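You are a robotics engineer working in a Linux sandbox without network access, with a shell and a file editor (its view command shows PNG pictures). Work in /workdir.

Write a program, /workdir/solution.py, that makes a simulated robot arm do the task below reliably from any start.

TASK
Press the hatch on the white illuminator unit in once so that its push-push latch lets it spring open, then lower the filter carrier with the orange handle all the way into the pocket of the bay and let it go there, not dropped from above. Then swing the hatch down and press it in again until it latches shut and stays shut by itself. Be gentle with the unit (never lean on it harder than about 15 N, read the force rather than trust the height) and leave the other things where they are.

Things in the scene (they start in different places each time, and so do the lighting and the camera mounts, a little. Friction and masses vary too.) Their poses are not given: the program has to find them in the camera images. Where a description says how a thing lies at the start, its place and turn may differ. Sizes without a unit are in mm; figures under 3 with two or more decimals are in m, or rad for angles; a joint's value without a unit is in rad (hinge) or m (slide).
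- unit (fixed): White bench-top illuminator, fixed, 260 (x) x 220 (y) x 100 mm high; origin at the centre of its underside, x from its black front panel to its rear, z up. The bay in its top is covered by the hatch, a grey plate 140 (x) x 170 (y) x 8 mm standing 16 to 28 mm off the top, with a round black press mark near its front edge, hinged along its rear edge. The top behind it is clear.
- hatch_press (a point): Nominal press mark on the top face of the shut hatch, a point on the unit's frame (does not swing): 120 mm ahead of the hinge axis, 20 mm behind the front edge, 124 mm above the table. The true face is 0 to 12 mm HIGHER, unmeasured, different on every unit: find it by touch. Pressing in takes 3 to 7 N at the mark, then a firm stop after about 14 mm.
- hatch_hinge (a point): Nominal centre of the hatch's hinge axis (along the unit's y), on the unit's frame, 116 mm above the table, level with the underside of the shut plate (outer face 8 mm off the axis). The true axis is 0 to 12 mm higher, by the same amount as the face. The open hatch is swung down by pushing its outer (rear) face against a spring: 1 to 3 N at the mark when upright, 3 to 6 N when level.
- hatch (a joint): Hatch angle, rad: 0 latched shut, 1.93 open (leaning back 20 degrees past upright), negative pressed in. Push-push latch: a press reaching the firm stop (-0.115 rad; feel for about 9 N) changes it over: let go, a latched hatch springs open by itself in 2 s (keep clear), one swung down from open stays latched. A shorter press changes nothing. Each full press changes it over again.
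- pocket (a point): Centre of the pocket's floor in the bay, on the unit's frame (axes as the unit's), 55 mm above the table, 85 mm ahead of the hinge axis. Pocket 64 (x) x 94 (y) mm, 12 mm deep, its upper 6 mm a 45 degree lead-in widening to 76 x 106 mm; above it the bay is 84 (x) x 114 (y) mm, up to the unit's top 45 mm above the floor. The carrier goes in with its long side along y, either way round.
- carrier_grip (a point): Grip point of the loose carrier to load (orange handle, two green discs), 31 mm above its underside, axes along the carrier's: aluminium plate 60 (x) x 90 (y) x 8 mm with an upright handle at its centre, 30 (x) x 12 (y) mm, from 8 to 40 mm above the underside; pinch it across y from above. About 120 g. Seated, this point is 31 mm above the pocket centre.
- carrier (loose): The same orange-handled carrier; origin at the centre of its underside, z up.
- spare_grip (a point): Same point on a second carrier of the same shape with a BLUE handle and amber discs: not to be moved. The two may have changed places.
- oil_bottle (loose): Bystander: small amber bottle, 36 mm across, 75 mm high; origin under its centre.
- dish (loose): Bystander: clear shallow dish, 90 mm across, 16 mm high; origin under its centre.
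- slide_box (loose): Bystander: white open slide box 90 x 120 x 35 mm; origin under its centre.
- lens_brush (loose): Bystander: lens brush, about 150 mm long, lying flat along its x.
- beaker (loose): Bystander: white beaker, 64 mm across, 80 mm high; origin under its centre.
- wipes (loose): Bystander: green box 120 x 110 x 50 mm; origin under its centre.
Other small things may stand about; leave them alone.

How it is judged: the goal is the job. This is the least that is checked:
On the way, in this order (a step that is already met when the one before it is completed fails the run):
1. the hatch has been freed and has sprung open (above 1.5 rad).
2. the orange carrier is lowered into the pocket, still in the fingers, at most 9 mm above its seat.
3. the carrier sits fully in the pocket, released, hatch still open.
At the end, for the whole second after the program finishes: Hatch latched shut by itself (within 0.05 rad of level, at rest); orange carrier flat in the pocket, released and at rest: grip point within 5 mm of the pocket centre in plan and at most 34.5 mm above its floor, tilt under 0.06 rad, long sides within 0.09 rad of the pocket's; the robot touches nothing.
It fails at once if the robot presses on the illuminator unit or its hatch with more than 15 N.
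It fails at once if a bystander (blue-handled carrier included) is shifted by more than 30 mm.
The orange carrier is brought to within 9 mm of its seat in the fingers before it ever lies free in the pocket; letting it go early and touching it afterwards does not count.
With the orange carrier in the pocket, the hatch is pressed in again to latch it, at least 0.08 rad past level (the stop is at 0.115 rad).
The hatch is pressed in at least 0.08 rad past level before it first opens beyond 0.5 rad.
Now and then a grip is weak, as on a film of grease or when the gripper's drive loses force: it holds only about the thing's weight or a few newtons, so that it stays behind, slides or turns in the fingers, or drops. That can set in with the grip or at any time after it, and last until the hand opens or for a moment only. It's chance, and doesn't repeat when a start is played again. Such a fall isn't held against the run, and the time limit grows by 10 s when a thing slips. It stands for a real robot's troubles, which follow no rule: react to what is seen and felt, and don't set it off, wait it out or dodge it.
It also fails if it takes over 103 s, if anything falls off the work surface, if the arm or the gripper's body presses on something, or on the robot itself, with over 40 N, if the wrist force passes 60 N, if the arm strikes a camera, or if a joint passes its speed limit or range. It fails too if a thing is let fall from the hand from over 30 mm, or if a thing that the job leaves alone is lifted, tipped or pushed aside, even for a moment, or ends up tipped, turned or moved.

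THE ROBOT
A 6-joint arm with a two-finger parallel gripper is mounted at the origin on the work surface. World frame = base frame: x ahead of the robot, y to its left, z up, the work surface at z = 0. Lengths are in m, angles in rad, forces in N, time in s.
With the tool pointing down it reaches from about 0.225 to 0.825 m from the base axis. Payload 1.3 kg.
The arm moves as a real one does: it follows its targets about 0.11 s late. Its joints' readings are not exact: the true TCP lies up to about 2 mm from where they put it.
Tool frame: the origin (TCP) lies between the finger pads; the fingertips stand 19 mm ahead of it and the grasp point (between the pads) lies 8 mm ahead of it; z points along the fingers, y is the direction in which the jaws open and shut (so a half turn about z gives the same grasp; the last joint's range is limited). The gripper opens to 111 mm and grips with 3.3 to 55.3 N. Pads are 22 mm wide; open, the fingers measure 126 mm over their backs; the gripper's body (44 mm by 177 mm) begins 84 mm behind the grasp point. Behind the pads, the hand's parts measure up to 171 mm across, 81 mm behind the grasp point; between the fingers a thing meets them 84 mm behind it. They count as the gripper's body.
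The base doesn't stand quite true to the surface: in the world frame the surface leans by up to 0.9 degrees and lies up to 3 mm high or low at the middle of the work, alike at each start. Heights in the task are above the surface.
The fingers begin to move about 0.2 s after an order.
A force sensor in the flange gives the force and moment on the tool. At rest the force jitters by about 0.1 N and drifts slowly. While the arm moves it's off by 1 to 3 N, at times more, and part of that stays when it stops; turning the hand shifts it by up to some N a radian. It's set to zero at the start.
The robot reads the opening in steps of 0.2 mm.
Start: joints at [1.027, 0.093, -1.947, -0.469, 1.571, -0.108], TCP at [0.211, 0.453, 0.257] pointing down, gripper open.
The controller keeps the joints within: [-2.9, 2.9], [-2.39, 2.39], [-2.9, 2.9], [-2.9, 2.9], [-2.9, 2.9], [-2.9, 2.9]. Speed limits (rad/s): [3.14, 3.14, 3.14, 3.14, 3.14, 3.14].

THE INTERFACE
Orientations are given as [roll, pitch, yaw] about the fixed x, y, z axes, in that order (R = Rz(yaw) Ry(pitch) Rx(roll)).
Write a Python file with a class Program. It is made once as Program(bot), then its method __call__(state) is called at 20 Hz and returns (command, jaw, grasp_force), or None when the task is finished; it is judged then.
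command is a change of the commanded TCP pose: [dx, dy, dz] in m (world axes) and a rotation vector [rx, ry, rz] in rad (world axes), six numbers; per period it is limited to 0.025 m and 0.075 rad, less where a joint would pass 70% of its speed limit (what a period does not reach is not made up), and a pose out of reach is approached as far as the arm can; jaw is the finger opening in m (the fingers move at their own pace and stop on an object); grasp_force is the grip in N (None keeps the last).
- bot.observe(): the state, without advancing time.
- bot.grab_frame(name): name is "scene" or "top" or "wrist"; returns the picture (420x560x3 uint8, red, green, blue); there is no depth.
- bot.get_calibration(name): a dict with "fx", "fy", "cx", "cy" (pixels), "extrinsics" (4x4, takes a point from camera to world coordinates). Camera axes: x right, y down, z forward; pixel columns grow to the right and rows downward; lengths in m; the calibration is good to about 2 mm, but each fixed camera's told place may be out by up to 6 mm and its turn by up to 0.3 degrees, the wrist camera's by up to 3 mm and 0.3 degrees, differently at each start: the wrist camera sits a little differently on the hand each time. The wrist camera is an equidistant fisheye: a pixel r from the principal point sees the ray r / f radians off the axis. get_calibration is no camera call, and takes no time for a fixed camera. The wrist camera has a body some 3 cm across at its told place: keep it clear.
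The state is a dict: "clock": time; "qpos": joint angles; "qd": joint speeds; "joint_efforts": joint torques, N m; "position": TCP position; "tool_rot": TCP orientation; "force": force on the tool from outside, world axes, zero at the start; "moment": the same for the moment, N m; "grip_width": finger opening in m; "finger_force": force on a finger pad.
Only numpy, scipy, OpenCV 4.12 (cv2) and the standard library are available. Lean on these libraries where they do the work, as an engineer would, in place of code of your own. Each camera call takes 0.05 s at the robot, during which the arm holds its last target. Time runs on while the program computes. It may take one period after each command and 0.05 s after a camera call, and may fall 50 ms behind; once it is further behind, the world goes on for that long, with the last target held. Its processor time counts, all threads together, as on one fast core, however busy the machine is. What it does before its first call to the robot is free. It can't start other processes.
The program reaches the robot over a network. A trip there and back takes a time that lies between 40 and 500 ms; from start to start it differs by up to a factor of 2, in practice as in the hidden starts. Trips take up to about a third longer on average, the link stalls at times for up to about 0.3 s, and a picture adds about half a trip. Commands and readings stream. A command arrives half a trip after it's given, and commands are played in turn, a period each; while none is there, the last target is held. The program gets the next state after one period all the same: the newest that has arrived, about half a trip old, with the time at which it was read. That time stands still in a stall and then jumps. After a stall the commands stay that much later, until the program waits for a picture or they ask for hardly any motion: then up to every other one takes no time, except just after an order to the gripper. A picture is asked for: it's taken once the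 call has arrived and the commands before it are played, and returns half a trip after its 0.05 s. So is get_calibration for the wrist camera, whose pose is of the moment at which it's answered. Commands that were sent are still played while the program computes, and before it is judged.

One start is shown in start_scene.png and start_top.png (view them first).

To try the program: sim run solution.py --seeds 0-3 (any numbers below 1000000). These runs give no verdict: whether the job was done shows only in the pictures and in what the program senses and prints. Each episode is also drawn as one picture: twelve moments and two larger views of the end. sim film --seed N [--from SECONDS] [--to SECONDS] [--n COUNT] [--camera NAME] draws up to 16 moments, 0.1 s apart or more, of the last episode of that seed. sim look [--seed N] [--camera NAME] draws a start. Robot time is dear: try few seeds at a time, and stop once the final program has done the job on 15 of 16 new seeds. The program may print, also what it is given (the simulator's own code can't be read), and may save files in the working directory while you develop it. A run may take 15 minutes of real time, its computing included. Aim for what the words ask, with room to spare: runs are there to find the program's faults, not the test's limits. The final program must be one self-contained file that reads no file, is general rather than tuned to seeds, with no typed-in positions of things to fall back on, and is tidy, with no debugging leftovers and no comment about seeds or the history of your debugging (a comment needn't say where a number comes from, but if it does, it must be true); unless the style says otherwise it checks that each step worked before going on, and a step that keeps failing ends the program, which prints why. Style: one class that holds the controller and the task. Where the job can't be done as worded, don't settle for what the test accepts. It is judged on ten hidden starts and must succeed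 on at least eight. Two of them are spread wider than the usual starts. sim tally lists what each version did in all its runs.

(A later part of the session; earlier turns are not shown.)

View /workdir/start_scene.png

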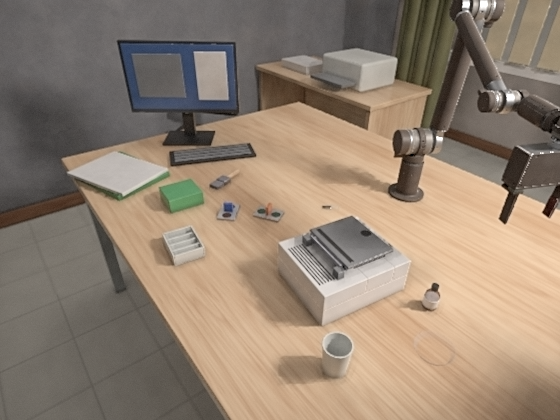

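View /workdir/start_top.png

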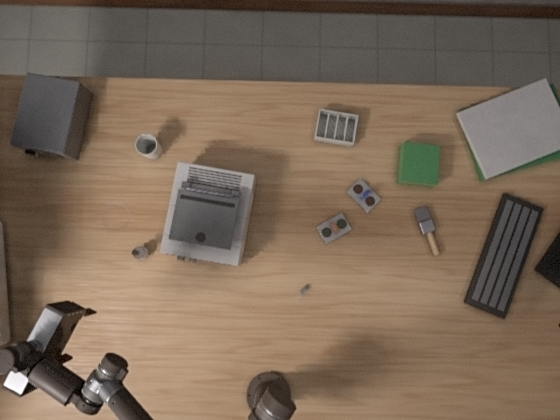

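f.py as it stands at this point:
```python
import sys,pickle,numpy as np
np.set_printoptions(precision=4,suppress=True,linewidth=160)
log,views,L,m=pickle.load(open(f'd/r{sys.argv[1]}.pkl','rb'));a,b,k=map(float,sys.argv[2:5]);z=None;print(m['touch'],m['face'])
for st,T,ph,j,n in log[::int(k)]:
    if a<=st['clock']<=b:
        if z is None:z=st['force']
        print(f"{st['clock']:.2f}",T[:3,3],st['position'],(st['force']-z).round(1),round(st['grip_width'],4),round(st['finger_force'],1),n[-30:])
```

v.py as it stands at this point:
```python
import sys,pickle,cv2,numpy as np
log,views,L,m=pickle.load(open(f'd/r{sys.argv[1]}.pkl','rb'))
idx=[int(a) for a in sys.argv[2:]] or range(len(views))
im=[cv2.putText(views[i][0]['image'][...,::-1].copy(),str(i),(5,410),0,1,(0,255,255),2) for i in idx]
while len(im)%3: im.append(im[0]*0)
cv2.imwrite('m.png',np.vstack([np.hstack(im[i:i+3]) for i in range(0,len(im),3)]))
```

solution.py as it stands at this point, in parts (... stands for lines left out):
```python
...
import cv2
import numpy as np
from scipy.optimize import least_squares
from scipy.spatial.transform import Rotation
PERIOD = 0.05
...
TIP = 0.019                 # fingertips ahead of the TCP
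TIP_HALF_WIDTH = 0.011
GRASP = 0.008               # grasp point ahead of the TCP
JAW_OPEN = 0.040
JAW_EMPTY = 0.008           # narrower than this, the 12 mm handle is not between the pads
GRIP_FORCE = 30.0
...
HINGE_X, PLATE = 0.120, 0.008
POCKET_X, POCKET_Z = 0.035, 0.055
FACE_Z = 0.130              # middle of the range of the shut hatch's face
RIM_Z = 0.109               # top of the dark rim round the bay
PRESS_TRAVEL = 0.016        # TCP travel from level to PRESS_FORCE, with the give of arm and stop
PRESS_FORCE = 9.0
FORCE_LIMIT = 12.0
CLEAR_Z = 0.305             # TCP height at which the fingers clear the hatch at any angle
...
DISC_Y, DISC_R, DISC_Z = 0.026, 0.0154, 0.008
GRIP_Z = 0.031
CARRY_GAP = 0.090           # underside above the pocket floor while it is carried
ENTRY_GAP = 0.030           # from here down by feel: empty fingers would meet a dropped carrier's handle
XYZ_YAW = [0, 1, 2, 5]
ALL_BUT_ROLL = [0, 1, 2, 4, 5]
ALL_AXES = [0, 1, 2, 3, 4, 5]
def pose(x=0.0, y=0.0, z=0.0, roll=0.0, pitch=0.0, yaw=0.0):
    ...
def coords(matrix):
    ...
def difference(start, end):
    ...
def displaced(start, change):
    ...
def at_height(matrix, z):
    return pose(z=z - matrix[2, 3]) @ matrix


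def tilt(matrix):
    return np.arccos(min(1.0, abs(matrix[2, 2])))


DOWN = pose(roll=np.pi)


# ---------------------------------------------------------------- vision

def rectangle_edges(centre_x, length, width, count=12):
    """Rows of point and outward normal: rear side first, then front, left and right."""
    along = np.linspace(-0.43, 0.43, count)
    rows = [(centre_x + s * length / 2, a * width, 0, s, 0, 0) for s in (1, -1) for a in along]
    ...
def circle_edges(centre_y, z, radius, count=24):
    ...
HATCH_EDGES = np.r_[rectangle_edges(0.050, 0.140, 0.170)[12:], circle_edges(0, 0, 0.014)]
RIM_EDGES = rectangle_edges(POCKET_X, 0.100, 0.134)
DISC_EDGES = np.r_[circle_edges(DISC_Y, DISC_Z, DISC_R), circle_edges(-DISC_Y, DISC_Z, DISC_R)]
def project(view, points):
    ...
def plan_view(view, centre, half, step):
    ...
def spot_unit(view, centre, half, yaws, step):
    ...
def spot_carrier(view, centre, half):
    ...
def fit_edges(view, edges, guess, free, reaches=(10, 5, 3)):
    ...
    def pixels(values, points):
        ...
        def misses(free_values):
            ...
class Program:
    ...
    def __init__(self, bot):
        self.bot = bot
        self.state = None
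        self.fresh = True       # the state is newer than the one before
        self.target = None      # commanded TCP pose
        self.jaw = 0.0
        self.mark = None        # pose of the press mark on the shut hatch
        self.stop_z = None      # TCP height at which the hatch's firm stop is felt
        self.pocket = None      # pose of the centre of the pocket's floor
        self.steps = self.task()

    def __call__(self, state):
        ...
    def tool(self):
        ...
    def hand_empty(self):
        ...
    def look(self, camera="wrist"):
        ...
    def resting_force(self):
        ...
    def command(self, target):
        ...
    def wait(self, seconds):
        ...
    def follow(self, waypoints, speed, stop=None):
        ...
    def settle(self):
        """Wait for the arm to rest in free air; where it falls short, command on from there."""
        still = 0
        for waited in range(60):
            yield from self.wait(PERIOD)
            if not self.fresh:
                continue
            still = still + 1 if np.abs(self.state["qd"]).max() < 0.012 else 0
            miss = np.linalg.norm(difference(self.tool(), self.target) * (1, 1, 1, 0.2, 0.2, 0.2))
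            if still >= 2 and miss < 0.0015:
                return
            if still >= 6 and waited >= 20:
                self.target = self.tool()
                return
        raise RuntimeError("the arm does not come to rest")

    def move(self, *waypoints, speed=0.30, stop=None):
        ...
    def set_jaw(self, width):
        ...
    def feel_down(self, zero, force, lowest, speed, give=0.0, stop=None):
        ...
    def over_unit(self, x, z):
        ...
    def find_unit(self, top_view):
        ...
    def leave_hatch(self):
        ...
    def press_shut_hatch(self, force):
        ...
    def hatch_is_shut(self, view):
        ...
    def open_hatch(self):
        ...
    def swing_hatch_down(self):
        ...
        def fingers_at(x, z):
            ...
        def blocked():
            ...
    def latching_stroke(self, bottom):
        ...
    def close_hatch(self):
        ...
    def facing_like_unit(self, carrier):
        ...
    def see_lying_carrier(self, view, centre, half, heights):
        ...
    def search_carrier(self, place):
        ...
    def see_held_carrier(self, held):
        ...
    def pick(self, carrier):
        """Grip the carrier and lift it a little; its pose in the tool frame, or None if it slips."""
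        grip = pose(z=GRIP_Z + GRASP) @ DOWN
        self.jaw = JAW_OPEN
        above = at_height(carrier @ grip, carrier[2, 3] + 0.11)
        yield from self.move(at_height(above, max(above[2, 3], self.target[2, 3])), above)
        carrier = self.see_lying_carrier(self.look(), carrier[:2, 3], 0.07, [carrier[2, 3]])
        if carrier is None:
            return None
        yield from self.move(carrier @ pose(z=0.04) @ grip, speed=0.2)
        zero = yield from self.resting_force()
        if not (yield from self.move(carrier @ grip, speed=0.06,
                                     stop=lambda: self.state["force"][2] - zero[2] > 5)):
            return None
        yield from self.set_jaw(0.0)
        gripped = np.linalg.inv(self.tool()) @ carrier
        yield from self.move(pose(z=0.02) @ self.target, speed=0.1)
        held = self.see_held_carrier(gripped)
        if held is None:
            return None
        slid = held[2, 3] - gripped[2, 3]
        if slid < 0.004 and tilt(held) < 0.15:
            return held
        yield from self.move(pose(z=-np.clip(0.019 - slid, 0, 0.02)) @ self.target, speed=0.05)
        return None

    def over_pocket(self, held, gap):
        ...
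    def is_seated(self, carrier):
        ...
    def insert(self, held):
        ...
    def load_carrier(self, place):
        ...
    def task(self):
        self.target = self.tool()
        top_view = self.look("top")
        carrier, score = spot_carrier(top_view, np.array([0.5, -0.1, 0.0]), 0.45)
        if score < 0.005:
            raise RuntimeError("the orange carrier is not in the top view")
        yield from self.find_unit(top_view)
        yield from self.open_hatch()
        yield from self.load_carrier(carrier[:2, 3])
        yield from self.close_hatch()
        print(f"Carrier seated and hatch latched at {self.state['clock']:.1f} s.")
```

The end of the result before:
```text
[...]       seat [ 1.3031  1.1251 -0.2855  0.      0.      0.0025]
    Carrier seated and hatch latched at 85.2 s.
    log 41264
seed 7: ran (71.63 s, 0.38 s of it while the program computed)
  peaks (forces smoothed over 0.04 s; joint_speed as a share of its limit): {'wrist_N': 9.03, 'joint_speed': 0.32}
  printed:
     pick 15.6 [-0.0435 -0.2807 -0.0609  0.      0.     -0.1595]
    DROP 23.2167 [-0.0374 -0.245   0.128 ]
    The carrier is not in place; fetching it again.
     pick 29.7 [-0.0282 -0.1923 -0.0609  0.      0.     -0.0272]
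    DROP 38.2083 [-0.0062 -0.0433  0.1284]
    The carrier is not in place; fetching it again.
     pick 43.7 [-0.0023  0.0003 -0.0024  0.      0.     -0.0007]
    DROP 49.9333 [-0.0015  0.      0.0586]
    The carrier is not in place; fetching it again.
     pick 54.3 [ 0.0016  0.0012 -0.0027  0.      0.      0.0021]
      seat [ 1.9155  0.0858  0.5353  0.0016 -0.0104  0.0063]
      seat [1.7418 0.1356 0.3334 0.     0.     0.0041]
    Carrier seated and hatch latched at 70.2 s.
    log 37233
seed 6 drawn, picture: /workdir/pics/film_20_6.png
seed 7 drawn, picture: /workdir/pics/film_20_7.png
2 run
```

```bash
cd /workdir; awk '$1>29 && $1<44' d/r41264.txt; python3 f.py 41264 34.5 39.5 2|cut -c1-100; python3 v.py 41264 4 5 6 7 8 9
```

View /workdir/m.png

```text
 30.11 look 6
 30.11    spotC [ 0.5904 -0.0861  0.0022  2.8798] 0.0885
 30.11    fit DISC [ 0.5909 -0.0854 -0.0048  0.      0.      2.8795] 0.9 0.008s
 30.11    fit DISC [ 0.5916 -0.0863 -0.0069  0.0468  0.1251  2.8846] 0.9 0.004s
 30.11    spotC [ 0.5944 -0.0741  0.0572  2.7489] 0.0629
 30.11    fit DISC [ 0.5909 -0.0854 -0.005   0.      0.      2.8793] 0.9 0.008s
 30.11    fit DISC [ 0.5916 -0.0863 -0.0066  0.0468  0.1278  2.8843] 0.9 0.004s
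 30.11    spotC [ 0.6004 -0.0621  0.1112  2.8798] 0.0391
 30.11    fit DISC [ 0.5909 -0.0854 -0.0048  0.      0.      2.879 ] 0.9 0.012s
 30.11    fit DISC [ 0.5916 -0.0863 -0.007   0.0535  0.1257  2.8858] 0.9 0.004s
 30.11 load_carrier/pick/pick
 33.37 look 7
 33.37    spotC [ 0.5909 -0.0854 -0.0048  2.8798] 0.1028
 33.37    fit DISC [ 0.5923 -0.0848  0.0002  0.      0.      2.8791] 1.0 0.008s
 33.37    fit DISC [ 0.5925 -0.0848  0.0004 -0.0106  0.0195  2.8762] 1.0 0.004s
 36.52 load_carrier/pick/pick/set_jaw
 37.12 load_carrier/pick/pick
 38.71 look 8
 38.71 load_carrier/set_jaw
 39.36 load_carrier
 40.51 load_carrier/search_carrier
 42.83 look 9
 42.83    spotC [ 0.5879 -0.0865  0.0022  2.8798] 0.0952
 42.83    fit DISC [ 0.5888 -0.0849 -0.0044  0.      0.      2.8807] 0.98 0.008s
 42.83    fit DISC [ 0.5899 -0.0849 -0.0027 -0.0549  0.1232  2.8693] 0.98 0.004s
 42.83    spotC [ 0.5919 -0.0885  0.0572  2.8798] 0.0731
 42.83    fit DISC [ 0.5888 -0.0848 -0.0043  0.      0.      2.881 ] 1.0 0.012s
 42.83    fit DISC [ 0.5899 -0.0849 -0.0025 -0.0571  0.1251  2.8692] 0.98 0.004s
 42.83    spotC [ 0.5959 -0.0885  0.1112  2.7489] 0.0404
 42.83    fit DISC [ 0.5888 -0.0849 -0.0043  0.      0.      2.8803] 0.98 0.012s
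 42.83    fit DISC [ 0.5899 -0.0849 -0.0028 -0.0581  0.1204  2.8695] 0.98 0.008s
 42.83 load_carrier/pick/pick
0.1422507399089823 0
34.52 [ 0.5923 -0.0848  0.0792] [ 0.5917 -0.0887  0.0792] [0. 0. 0.] 0.04 0.0 ier/pick/pick/move/set
34.62 [ 0.5923 -0.0848  0.0792] [ 0.5917 -0.0888  0.0792] [0.  0.  0.1] 0.04 0.0 ier/pick/pick/move/
34.72 [ 0.5923 -0.0848  0.0792] [ 0.5917 -0.0887  0.0793] [0.  0.2 0. ] 0.04 0.0 ier/pick/pick/move/
34.82 [ 0.5923 -0.0848  0.0792] [ 0.5917 -0.0888  0.0793] [-0.2  0.  -0. ] 0.04 0.0 ier/pick/pick/mo
34.92 [ 0.5923 -0.0848  0.0792] [ 0.5917 -0.0888  0.0793] [ 0.  -0.  -0.2] 0.04 0.0 ier/pick/pick/mo
35.02 [ 0.5917 -0.0888  0.0792] [ 0.5917 -0.0888  0.0793] [-0.1 -0.  -0. ] 0.04 0.0 r/pick/pick/rest
35.12 [ 0.5917 -0.0888  0.0792] [ 0.5917 -0.0888  0.0792] [-0.   0.  -0.2] 0.04 0.0 r/pick/pick/rest
35.22 [ 0.5917 -0.0887  0.0789] [ 0.5917 -0.0888  0.0792] [-0.1  0.1  0. ] 0.04 0.0 _carrier/pick/pi
35.32 [ 0.5918 -0.0886  0.0771] [ 0.5918 -0.0888  0.0793] [-0.2 -0.  -0.1] 0.04 0.0 _carrier/pick/pi
35.42 [ 0.5918 -0.0881  0.0729] [ 0.5917 -0.0888  0.0793] [-0.3 -0.1 -0.1] 0.04 0.0 _carrier/pick/pi
35.52 [ 0.5919 -0.0876  0.0673] [ 0.592  -0.0888  0.079 ] [-0.   0.1 -0.1] 0.04 0.0 _carrier/pick/pi
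35.62 [ 0.592  -0.087   0.0613] [ 0.592  -0.0888  0.0767] [-0.1 -0.2 -0.1] 0.04 0.0 _carrier/pick/pi
35.72 [ 0.5921 -0.0864  0.0554] [ 0.5918 -0.0888  0.0721] [-0.3 -0.2  0.1] 0.04 0.0 _carrier/pick/pi
35.82 [ 0.5921 -0.0858  0.0494] [ 0.5917 -0.0887  0.0663] [-0.4 -0.2 -0.4] 0.04 0.0 _carrier/pick/pi
35.92 [ 0.5922 -0.0853  0.0441] [ 0.5916 -0.0887  0.0603] [-0.1 -0.5 -0.1] 0.04 0.0 _carrier/pick/pi
36.02 [ 0.5922 -0.085   0.0407] [ 0.5917 -0.088   0.0544] [-0.1  0.   0.2] 0.04 0.0 _carrier/pick/pi
36.12 [ 0.5923 -0.0848  0.0394] [ 0.5919 -0.0868  0.0485] [-0.6 -0.1  0.5] 0.04 0.0 _carrier/pick/pi
36.22 [ 0.5923 -0.0848  0.0392] [ 0.5919 -0.0857  0.0435] [-0.3 -0.2  0.7] 0.04 0.0 _carrier/pick/pi
36.32 [ 0.5923 -0.0848  0.0392] [ 0.592  -0.085   0.0404] [-0.9 -0.3 -0.3] 0.04 0.0 ier/pick/pick/mo
36.42 [ 0.5923 -0.0848  0.0392] [ 0.5922 -0.0847  0.0394] [-0.3 -0.3 -0.1] 0.04 0.0 ier/pick/pick/mo
36.52 [ 0.5923 -0.0848  0.0392] [ 0.5924 -0.0846  0.0393] [-0.3 -0.3  0.1] 0.04 0.0 carrier/pick/pic
36.62 [ 0.5923 -0.0848  0.0392] [ 0.5924 -0.0846  0.0393] [-0.3 -0.4  0.2] 0.04 0.0 carrier/pick/pic
36.72 [ 0.5923 -0.0848  0.0392] [ 0.5924 -0.0846  0.0393] [-0.2 -0.1  0.1] 0.04 0.0 carrier/pick/pic
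36.82 [ 0.5923 -0.0848  0.0392] [ 0.5924 -0.0846  0.0393] [-0.2 -0.4  0.1] 0.04 0.0 carrier/pick/pic
36.92 [ 0.5923 -0.0848  0.0392] [ 0.5924 -0.0846  0.0393] [-0.3 -0.1  0.2] 0.0356 0.0 carrier/pick/p
37.02 [ 0.5923 -0.0848  0.0392] [ 0.5924 -0.0846  0.0393] [-0.4 -0.5  0.1] 0.0214 0.0 carrier/pick/p
37.12 [ 0.5923 -0.0848  0.0393] [ 0.5925 -0.0844  0.0394] [-0.2 -0.5  0.4] 0.0119 30.0 _carrier/pick
37.22 [ 0.5923 -0.0848  0.0408] [ 0.5925 -0.0844  0.0394] [-0.4 -0.3  0.1] 0.0119 30.0 _carrier/pick
37.32 [ 0.5923 -0.0848  0.0457] [ 0.5925 -0.0844  0.0394] [-0.4 -0.4  0.4] 0.0119 11.4 _carrier/pick
37.42 [ 0.5923 -0.0848  0.0527] [ 0.5925 -0.0844  0.0394] [-0.5 -0.   0. ] 0.0119 10.5 _carrier/pick
37.52 [ 0.5923 -0.0848  0.0576] [ 0.5922 -0.0844  0.0393] [ 0.2 -0.2  1. ] 0.0119 10.5 _carrier/pick
37.62 [ 0.5923 -0.0848  0.0591] [ 0.5893 -0.0843  0.0401] [-0.4  0.1 -1.6] 0.0119 10.5 _carrier/pick
37.72 [ 0.5923 -0.0848  0.0592] [ 0.5891 -0.0842  0.0472] [-0.4 -0.7 -1. ] 0.0119 10.5 ier/pick/pick
37.82 [ 0.5923 -0.0848  0.0592] [ 0.5888 -0.0842  0.0526] [-0.1 -0.2 -1.3] 0.0119 10.5 ier/pick/pick
37.92 [ 0.5923 -0.0848  0.0592] [ 0.5898 -0.0845  0.0559] [-0.5 -0.1 -1.2] 0.0115 10.5 ier/pick/pick
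38.02 [ 0.5923 -0.0848  0.0592] [ 0.5924 -0.0849  0.0595] [ 0.1 -0.   0.5] 0.0028 0.0 ier/pick/pick/
38.12 [ 0.5923 -0.0848  0.0592] [ 0.5916 -0.0845  0.0586] [-0.6  0.3 -0.7] 0.0004 0.0 ier/pick/pick/
38.22 [ 0.5923 -0.0848  0.0592] [ 0.5917 -0.0846  0.0587] [-0.5  0.2 -0.5] 0.0004 0.0 ier/pick/pick/
38.32 [ 0.5923 -0.0848  0.0592] [ 0.592  -0.0847  0.0591] [ 0.1 -0.4  0.4] 0.0004 0.0 task/load_carr
38.81 [ 0.5923 -0.0848  0.0592] [ 0.5922 -0.0846  0.0591] [-0.2 -0.2 -0. ] 0.0004 0.0 task/load_carr
38.91 [ 0.5923 -0.0848  0.0592] [ 0.5923 -0.0846  0.0592] [-0.2  0.  -0.2] 0.0004 0.0 task/load_carr
39.01 [ 0.5923 -0.0848  0.0592] [ 0.5924 -0.0846  0.0592] [-0.5 -0.1  0.2] 0.0004 0.0 task/load_carr
39.11 [ 0.5923 -0.0848  0.0592] [ 0.5923 -0.0847  0.0592] [-0.6 -0.1 -0. ] 0.0059 0.0 task/load_carr
39.21 [ 0.5923 -0.0848  0.0592] [ 0.5923 -0.0846  0.0592] [-0.5 -0.1  0.1] 0.0202 0.0 task/load_carr
39.31 [ 0.5923 -0.0848  0.0592] [ 0.5923 -0.0846  0.0592] [-0.4 -0.2 -0.1] 0.0353 0.0 task/load_carr
39.41 [ 0.5923 -0.0848  0.06  ] [ 0.5923 -0.0847  0.0592] [-0.6 -0.1 -0.3] 0.0394 0.0 task/load_carr
```

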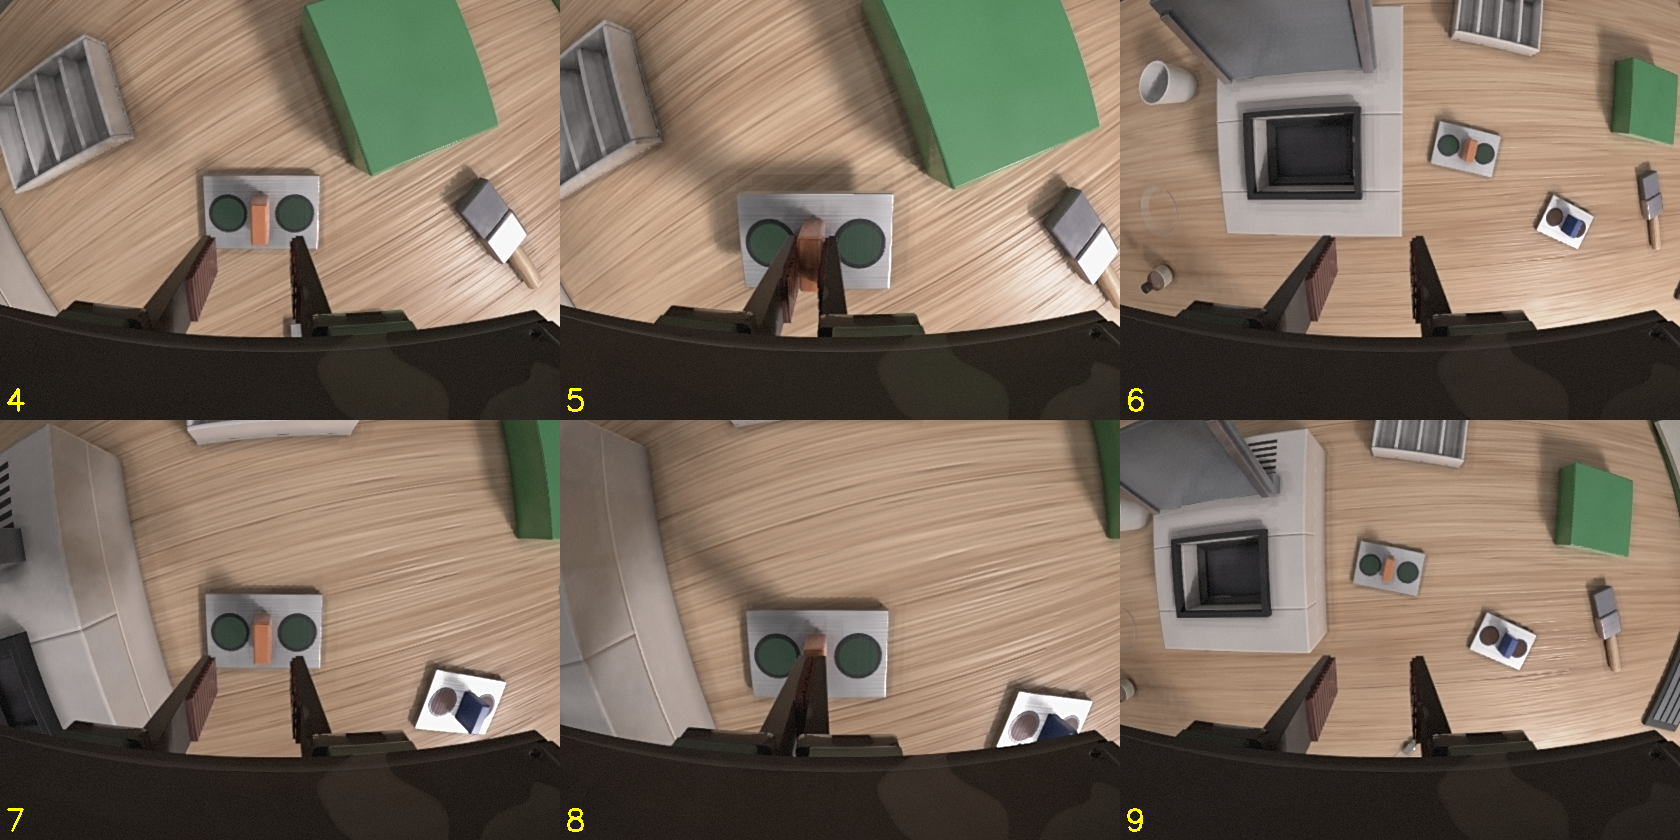

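```bash
cd /workdir; cat > rs.py <<'E'
import pickle,numpy as np,sys
np.set_printoptions(precision=1,suppress=True,linewidth=160)
for i in sys.argv[1:]:
    log,views,L,m=pickle.load(open(f'd/r{i}.pkl','rb'));print(i)
    for a,b in zip(log,log[1:]):
        if 'settle' in a[4] and 'settle' not in b[4]:
            e=(a[0]['position']-a[1][:3,3])*1e3
            if np.linalg.norm(e)>1.5:print(f"  {a[0]['clock']:.1f}",e,a[2])
E
python3 rs.py 41264 37233 38693 39996 37656 38548; python3 f.py 41264 27 35 3 | cut -c1-70
```

```text
41264
  3.5 [2.1 3.1 9.9] find_unit
  5.5 [1.  0.4 1.2] open_hatch/press_shut_hatch
  18.3 [1.  1.1 0.7] load_carrier/pick/pick
  28.4 [-0.3  0.2 -1.7] load_carrier
  32.9 [0.8 4.  0.2] load_carrier/pick/pick
  34.9 [-0.5 -4.   0.1] load_carrier/pick/pick
  44.7 [ 0.7 -0.5  1.4] load_carrier/pick/pick
  49.2 [-1.1  0.1 -1.2] load_carrier/pick/pick
  57.3 [0.4 0.9 1.2] load_carrier/pick/pick
  68.5 [0.5 0.8 1.6] load_carrier/pick/pick
  74.1 [-1.   5.2 -0.1] load_carrier/pick/pick
  76.3 [ 1.1 -5.2  0.2] load_carrier/insert
  84.7 [-0.7  0.1 -1.4] load_carrier
37233
  3.7 [ 2.4  3.5 10.1] find_unit
  25.3 [0.9 2.8 0.2] load_carrier/insert
  27.8 [-1.  -3.2 -0.1] load_carrier
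  41.9 [-0.6  0.2 -1.7] load_carrier
  45.1 [ 0.7 -0.4  1.4] load_carrier/pick/pick
  69.7 [-0.8  0.2 -1.3] load_carrier
38693
  3.4 [ 2.4  3.2 10.1] find_unit
  21.9 [-0.8  0.7 -1.2] load_carrier/pick
  32.5 [-1.1  0.  -1.8] load_carrier
39996
  3.3 [ 2.4  3.2 10.1] find_unit
  5.1 [ 1.1 -0.3  1. ] open_hatch/press_shut_hatch
  21.8 [-1.   0.6 -1.2] load_carrier/pick
37656
  3.5 [ 2.4  3.2 10.1] find_unit
  17.8 [ 0.6 -0.5  1.3] load_carrier/pick
38548
  3.3 [ 2.4  3.2 10.1] find_unit
  21.4 [-1.   0.5 -1.2] load_carrier/pick
0.1422507399089823 0
27.11 [0.5999 0.0218 0.1859] [0.6001 0.022  0.1862] [0. 0. 0.] 0.0267 
27.26 [0.5999 0.0218 0.1861] [0.6001 0.022  0.1862] [-0.2  0.   0.1] 0
27.41 [0.5999 0.0218 0.1914] [0.6001 0.022  0.1862] [-0.1  0.   0.1] 0
27.56 [0.5999 0.0218 0.2086] [0.6001 0.022  0.1862] [-0.2  0.1  0.1] 0
27.71 [0.5999 0.0218 0.2301] [0.5966 0.0222 0.1842] [-0.5  0.2 -2.3] 0
27.86 [0.5999 0.0218 0.2435] [0.5983 0.0221 0.2036] [-0.2  0.  -0.6] 0
28.01 [0.5999 0.0218 0.2459] [0.5989 0.0221 0.2247] [ 0.5 -0.1 -0.1] 0
28.15 [0.5999 0.0218 0.2459] [0.5994 0.022  0.2383] [-0.3  0.3  0.5] 0
28.31 [0.5999 0.0218 0.2459] [0.5996 0.022  0.2434] [ 0.3  0.4 -0.3] 0
28.46 [0.5999 0.0218 0.2462] [0.5997 0.022  0.2447] [-0.2  0.4 -0.4] 0
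28.61 [0.5999 0.0218 0.2568] [0.5999 0.022  0.2455] [-0.1  0.  -0.8] 0
28.76 [0.5948 0.0221 0.2859] [0.5998 0.022  0.2465] [-0.   0.1 -1.2] 0
28.91 [0.575  0.0234 0.3035] [0.5991 0.022  0.2587] [-0.1  0.8 -2.1] 0
29.05 [0.5615 0.0242 0.305 ] [0.5939 0.0223 0.2864] [ 0.2  0.4 -0.9] 0
29.21 [0.5605 0.0243 0.305 ] [0.5778 0.023  0.3104] [-0.1  0.5  0.4] 0
29.36 [0.5605 0.0243 0.305 ] [0.565  0.0238 0.3106] [-0.1  1.3 -0.4] 0
29.51 [0.5605 0.0243 0.305 ] [0.5618 0.024  0.307 ] [-0.2  0.7  0.3] 0
29.66 [0.5605 0.0243 0.305 ] [0.5611 0.024  0.3058] [ 0.4  0.7 -0.3] 0
30.27 [0.5618 0.0195 0.305 ] [0.5605 0.0246 0.305 ] [-0.1  0.5  0.3] 0
30.43 [ 0.5689 -0.0062  0.305 ] [0.5605 0.0246 0.305 ] [-0.1  0.6  0.2
30.57 [ 0.5803 -0.0472  0.3042] [0.5607 0.0204 0.305 ] [-0.8  1.9 -0.3
30.73 [ 0.5887 -0.0773  0.2904] [ 0.5684 -0.0073  0.3071] [-0.   2.  -
30.88 [ 0.5909 -0.0852  0.2536] [ 0.5794 -0.0479  0.3056] [ 0.4 -1.1 -
31.02 [ 0.5909 -0.0854  0.2088] [ 0.5871 -0.0861  0.2916] [ 0.5 -5.2  
31.18 [ 0.5909 -0.0854  0.1638] [ 0.5914 -0.0905  0.2567] [ 0.3 -1.5 -
31.32 [ 0.5909 -0.0854  0.1243] [ 0.5921 -0.091   0.2119] [-0.5  0.3  
31.48 [ 0.5909 -0.0854  0.1067] [ 0.5927 -0.0896  0.1668] [-0.9 -1.3  
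31.62 [ 0.5909 -0.0854  0.1052] [ 0.5921 -0.0892  0.1286] [-1.5 -0.6 -
31.77 [ 0.5909 -0.0854  0.1052] [ 0.5922 -0.0892  0.1122] [-0.5 -0.6 -
31.93 [ 0.5909 -0.0854  0.1052] [ 0.592  -0.0889  0.1087] [-0.6  0.1 -
32.08 [ 0.5909 -0.0854  0.1052] [ 0.5914 -0.0884  0.1071] [-0.1 -0.2  
32.23 [ 0.5909 -0.0854  0.1052] [ 0.5913 -0.0866  0.1061] [-0.3 -0.5  
32.38 [ 0.5909 -0.0854  0.1052] [ 0.5913 -0.0851  0.1057] [-0.7 -0.4  
32.52 [ 0.5909 -0.0854  0.1052] [ 0.5914 -0.0838  0.1055] [-0.1 -0.1 -
32.67 [ 0.5909 -0.0854  0.1052] [ 0.5916 -0.0827  0.1055] [-0.1 -0.4 -
32.83 [ 0.5909 -0.0854  0.1052] [ 0.5917 -0.0817  0.1055] [ 0.1  0.2 -
32.98 [ 0.5917 -0.0815  0.1053] [ 0.5917 -0.0815  0.1054] [-0.2 -0.3 -
33.52 [ 0.5918 -0.0824  0.0987] [ 0.5917 -0.0814  0.1055] [-0.1 -0.1 -
33.67 [ 0.5921 -0.0841  0.0848] [ 0.5922 -0.0815  0.1052] [-0.4 -0.1  
33.82 [ 0.5923 -0.0848  0.0793] [ 0.5922 -0.0819  0.0973] [-0.1  0.   
33.97 [ 0.5923 -0.0848  0.0792] [ 0.5913 -0.0854  0.0836] [ 0.1 -0.1 -
34.12 [ 0.5923 -0.0848  0.0792] [ 0.5916 -0.0877  0.0792] [ 0.1 -0.1 -
34.27 [ 0.5923 -0.0848  0.0792] [ 0.5918 -0.0885  0.0792] [ 0.2 -0.2 -
34.42 [ 0.5923 -0.0848  0.0792] [ 0.5917 -0.0887  0.0792] [ 0.2 -0.1 -
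34.57 [ 0.5923 -0.0848  0.0792] [ 0.5917 -0.0887  0.0792] [ 0.1  0.1 -
34.72 [ 0.5923 -0.0848  0.0792] [ 0.5917 -0.0887  0.0793] [ 0.1  0.1 -
34.87 [ 0.5923 -0.0848  0.0792] [ 0.5917 -0.0887  0.0792] [-0.   0.1 -
```

```bash
cd /workdir; python3 f.py 41264 71.5 79 3 | cut -c1-80; python3 f.py 37233 22.6 28 4 | cut -c1-70
```

```text
0.1422507399089823 0
71.64 [0.6053 0.1152 0.0954] [0.6055 0.1149 0.0956] [0. 0. 0.] 0.04 0.0 carrier/
71.79 [0.6053 0.1152 0.0954] [0.6055 0.1149 0.0955] [-0.  -0.1  0.1] 0.04 0.0 ca
71.94 [0.6053 0.1152 0.0954] [0.6055 0.1149 0.0955] [ 0.  -0.2 -0. ] 0.04 0.0 ca
72.09 [0.6053 0.1152 0.0954] [0.6054 0.1149 0.0955] [-0.2 -0.2 -0. ] 0.0289 0.0 
72.24 [0.6053 0.1152 0.0955] [0.6055 0.1152 0.0956] [ 0.1 -0.1  0.1] 0.0119 30.0
72.39 [0.6053 0.1152 0.0991] [0.6055 0.1151 0.0956] [-0.  0.  0.] 0.0119 30.0 _c
72.54 [0.6053 0.1152 0.1089] [0.6055 0.1151 0.0956] [ 0.1 -0.1 -0.1] 0.0119 30.0
72.69 [0.6053 0.1152 0.1149] [0.6044 0.115  0.0957] [1.3 0.4 1.6] 0.0119 30.0 _c
72.84 [0.6053 0.1152 0.1154] [0.6034 0.1123 0.1023] [ 0.6  0.2 -1.2] 0.0119 30.0
72.99 [0.6053 0.1152 0.1154] [0.6021 0.1099 0.1072] [-0.1 -0.1 -2.2] 0.0119 30.0
73.13 [0.6053 0.1152 0.1154] [0.6041 0.1117 0.1121] [ 0.5  0.3 -1.9] 0.0119 30.0
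73.29 [0.6053 0.1152 0.1154] [0.6043 0.1159 0.1139] [-0.3 -0.1 -2.3] 0.0119 30.0
73.44 [0.6053 0.1152 0.1154] [0.6044 0.118  0.1148] [-0.5 -0.1 -2.1] 0.0119 30.0
73.59 [0.6053 0.1152 0.1154] [0.6042 0.1201 0.1151] [-0.1 -0.1 -2.1] 0.0119 30.0
73.74 [0.6053 0.1152 0.1154] [0.6043 0.1199 0.1153] [-0.   0.  -1.7] 0.0119 30.0
73.89 [0.6053 0.1152 0.1154] [0.6043 0.1201 0.1153] [-0.1  0.2 -1.8] 0.0119 30.0
74.04 [0.6053 0.1152 0.1154] [0.6043 0.1204 0.1153] [-0.2 -0.  -1.9] 0.0119 30.0
74.19 [0.6043 0.1204 0.1155] [0.6043 0.1204 0.1153] [-0.4  0.  -1.9] 0.0119 30.0
74.74 [0.6043 0.1204 0.1244] [0.6043 0.1204 0.1153] [-0.2 -0.  -1.8] 0.0119 30.0
74.89 [0.6044 0.1199 0.1524] [0.6041 0.1203 0.1158] [-0.1  0.1 -2.5] 0.0119 30.0
75.04 [0.6049 0.1173 0.1784] [0.6036 0.12   0.1262] [-0.3  0.3 -2.5] 0.0119 30.0
75.19 [0.6054 0.1151 0.1854] [0.6049 0.1192 0.1551] [ 0.1 -0.3 -1.5] 0.0119 30.0
75.34 [0.6054 0.1149 0.1856] [0.6066 0.1166 0.1809] [-0.8  0.3 -0.7] 0.0119 30.0
75.49 [0.6054 0.1149 0.1856] [0.606  0.113  0.1858] [-0.  -0.2 -2.1] 0.0119 30.0
75.64 [0.6054 0.1149 0.1856] [0.6059 0.1111 0.1855] [-0.2  0.3 -1.8] 0.0119 30.0
75.79 [0.6054 0.1149 0.1856] [0.606  0.1102 0.1854] [-0.3  0.1 -2. ] 0.0119 30.0
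75.94 [0.6054 0.1149 0.1856] [0.6065 0.1099 0.1858] [-0.1  0.3 -2.1] 0.0119 30.0
76.09 [0.6054 0.1149 0.1856] [0.6065 0.1098 0.1858] [ 0.   0.1 -2.3] 0.0119 30.0
76.24 [0.6054 0.1149 0.1856] [0.6065 0.1097 0.1858] [-0.1  0.2 -2.2] 0.0119 30.0
76.39 [0.6065 0.1098 0.1858] [0.6065 0.1097 0.1858] [ 0.   0.4 -2.3] 0.0119 30.0
76.93 [0.6061 0.1118 0.1836] [0.6065 0.1097 0.1858] [-0.3  0.1 -2.2] 0.0119 30.0
77.08 [0.6055 0.1145 0.1726] [0.6065 0.1097 0.1858] [-0.   0.1 -2. ] 0.0119 30.0
77.23 [0.6054 0.115  0.1551] [0.6073 0.1099 0.1862] [ 0.  -0.7 -2.4] 0.0119 30.0
77.38 [0.6054 0.115  0.1379] [0.6096 0.1124 0.1802] [1.  0.4 0.1] 0.0119 30.0 oa
77.53 [0.6054 0.115  0.1275] [0.6066 0.114  0.1566] [-0.5 -0.3 -1.9] 0.0119 30.0
77.68 [0.6054 0.115  0.1257] [0.6064 0.1143 0.1394] [ 0.3  0.2 -1.9] 0.0119 30.0
77.83 [0.6054 0.115  0.1257] [0.6056 0.1147 0.1284] [ 0.5  0.3 -1.7] 0.0119 30.0
77.98 [0.6054 0.115  0.1257] [0.6058 0.115  0.1265] [ 0.  -0.2 -1.5] 0.0119 30.0
78.53 [0.6054 0.115  0.1257] [0.6054 0.1152 0.1257] [ 0.3 -0.2 -1.8] 0.0119 30.0
78.67 [0.6054 0.1149 0.1257] [0.6054 0.1152 0.1256] [ 0.3 -0.3 -1.7] 0.0119 30.0
78.82 [0.6054 0.1149 0.1257] [0.6054 0.1152 0.1256] [ 0.  -0.3 -1.7] 0.0119 30.0
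78.97 [0.6054 0.1149 0.1257] [0.6054 0.1152 0.1256] [ 0.3 -0.2 -1.6] 0.0119 30.0
0.13789268430372878 0
22.77 [ 0.4386 -0.31    0.1061] [ 0.4379 -0.3099  0.059 ] [0. 0. 0.] 0
22.97 [ 0.4387 -0.3088  0.1548] [ 0.438  -0.3099  0.0888] [-1.  -0.7  
23.17 [ 0.4407 -0.2846  0.1805] [ 0.4385 -0.3104  0.138 ] [-0.7 -0.3  
23.37 [ 0.4446 -0.2363  0.1821] [ 0.4349 -0.3046  0.176 ] [-1.6 -1.2  
23.57 [ 0.4486 -0.1865  0.1821] [ 0.4435 -0.261   0.1867] [-0.5 -0.1  
23.76 [ 0.4526 -0.1366  0.1821] [ 0.448  -0.2129  0.1872] [ 0.3 -0.1  
23.97 [ 0.4536 -0.1242  0.1821] [ 0.4529 -0.1607  0.1873] [ 0.4 -0.2  
24.17 [ 0.4536 -0.1242  0.1821] [ 0.4555 -0.1286  0.1866] [ 0.  -1.   
24.37 [ 0.4536 -0.1242  0.1821] [ 0.4541 -0.1271  0.1846] [-0.3 -0.4  
24.57 [ 0.4536 -0.1242  0.1821] [ 0.4546 -0.1224  0.1839] [-0.6 -0.2  
24.77 [ 0.4536 -0.1242  0.1821] [ 0.4547 -0.1216  0.1837] [-0.6 -0.2  
24.97 [ 0.4536 -0.1242  0.1821] [ 0.4546 -0.1215  0.1836] [-0.4 -0.3  
25.17 [ 0.4536 -0.1242  0.1821] [ 0.4546 -0.1214  0.1826] [-0.6 -0.2  
25.37 [ 0.4546 -0.1214  0.1822] [ 0.4546 -0.1214  0.1822] [-0.4 -0.2  
25.57 [ 0.4546 -0.1214  0.1822] [ 0.4546 -0.1214  0.1822] [-0.3 -0.1  
25.77 [ 0.4546 -0.1214  0.1822] [ 0.4546 -0.1214  0.1822] [-0.3 -0.3  
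25.97 [ 0.4546 -0.1214  0.1822] [ 0.4546 -0.1214  0.1821] [-0.4 -0.3  
26.17 [ 0.4546 -0.1214  0.1877] [ 0.4546 -0.1214  0.1821] [-0.4 -0.2  
26.37 [ 0.4546 -0.1214  0.2122] [ 0.4539 -0.1214  0.1817] [0.3 0.  3.9
26.57 [ 0.4546 -0.1214  0.2368] [ 0.4521 -0.1208  0.1963] [ 0.6 -0.   
26.77 [ 0.4546 -0.1214  0.2422] [ 0.4529 -0.1211  0.2238] [-0.5 -0.1  
26.97 [ 0.4546 -0.1214  0.2422] [ 0.4533 -0.1215  0.2376] [-0.5 -0.4  
27.17 [ 0.4546 -0.1214  0.2422] [ 0.4533 -0.1232  0.2404] [-0.5 -0.2  
27.37 [ 0.4546 -0.1214  0.2422] [ 0.4535 -0.1242  0.2416] [-0.1 -0.2  
27.57 [ 0.4546 -0.1214  0.2422] [ 0.4535 -0.1245  0.242 ] [-0.4 -0.   
27.77 [ 0.4546 -0.1214  0.2422] [ 0.4536 -0.1246  0.2421] [-0.1  0.1  
27.97 [ 0.4536 -0.1246  0.247 ] [ 0.4536 -0.1246  0.2421] [-0.1 -0.2
```

```bash
cd /workdir; python3 - <<'E'
s=open('solution.py').read()
def R(a,b):
    global s
    assert a in s,a
    s=s.replace(a,b)
R('''        """Wait for the arm to rest in free air; where it falls short, command on from there."""''',
'''        """Wait for the arm to rest in free air.

        A sticking joint leaves it a few mm off until the next move. A larger miss means that
        the commanded pose is not what it was taken for, so count on from the measured one.
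        """''')
R('''            if still >= 6 and waited >= 20:
                self.target = self.tool()
                return
''','''            if still >= 6 and waited >= 20:
                if miss > 0.008:
                    self.target = self.tool()
                return
''')
R("DOWN = pose(roll=np.pi)\n","DOWN = pose(roll=np.pi)\nSTART = pose(0.211, 0.453, 0.257, yaw=1.135) @ DOWN      # the robot's commanded start pose\n")
R("self.target = None      # commanded","self.target = START     # commanded")
R("        self.target = self.tool()\n        top_view","        top_view")
R("        gripped = np.linalg.inv(self.tool()) @ carrier\n","        gripped = np.linalg.inv(self.tool()) @ carrier\n        gripped[1, 3] = 0.0     # the closing fingers centre it\n")
open('solution.py','w').write(s)
E
cat solution.py dbg.py ex7.py > dev.py; echo "[(.14,0),(.10,0)]" > tr.txt; sim run dev.py --seeds 8-9;  echo "[(.17,0),(.12,0)]" > tr.txt; sim run dev.py --seeds 10
```

```text
seed 8: ran (46.81 s, 0.23 s of it while the program computed)
  peaks (forces smoothed over 0.04 s; joint_speed as a share of its limit): {'wrist_N': 9.22, 'joint_speed': 0.38}
  printed:
     pick 15.0 [-0.0807 -0.2936 -0.0635  0.      0.     -0.6463]
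    DROP 23.225 [-0.035  -0.1278  0.1289]
    DROP 23.425 [-0.0219 -0.0796  0.1289]
    The carrier is not in place; fetching it again.
     pick 27.9 [-0.0529 -0.1634 -0.0615  0.      0.      0.0223]
      seat [ 1.6803  0.7787 -0.799   0.0016 -0.0078  0.0037]
      seat [ 1.7145  0.829  -0.9948  0.      0.      0.0015]
    Carrier seated and hatch latched at 45.4 s.
    log 40747
seed 9: ran (64.65 s, 0.23 s of it while the program computed)
  peaks (forces smoothed over 0.04 s; joint_speed as a share of its limit): {'wrist_N': 10.66, 'joint_speed': 0.29}
  printed:
     pick 15.7 [ 0.0863 -0.3923 -0.0709  0.      0.     -0.0054]
    DROP 24.5167 [-0.0002 -0.1296  0.1286]
    DROP 24.7167 [-0.0002 -0.0796  0.1286]
    The carrier is not in place; fetching it again.
     pick 29.6 [ 0.0164 -0.1775 -0.0705  0.      0.     -0.0757]
      seat [ 0.1246  0.3566 -3.6046 -0.0003 -0.0054  0.0077]
      seat [ 0.1592  0.2147 -3.5623 -0.0002 -0.0091  0.0052]
      seat [ 0.0667  0.5715 -3.6348 -0.0003 -0.0051  0.004 ]
    Stopped at 63.2 s: the carrier jams above its seat
    log 38587
seed 8 drawn, picture: /workdir/pics/film_22_8.png
seed 9 drawn, picture: /workdir/pics/film_22_9.png
2 run
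seed 10: ran (34.3 s, 0.35 s of it while the program computed)
  peaks (forces smoothed over 0.04 s; joint_speed as a share of its limit): {'wrist_N': 9.11, 'joint_speed': 0.34}
  printed:
     pick 15.6 [-0.056  -0.3535 -0.0616  0.      0.      0.7427]
    DROP 24.2083 [-0.0253 -0.1613  0.1293]
    DROP 24.4083 [-0.0175 -0.1119  0.1293]
    The carrier is not in place; fetching it again.
    Stopped at 32.3 s: the orange carrier is not to be seen lying handle up
    log 41230
seed 10 drawn, picture: /workdir/pics/film_23_10.png
1 run
```

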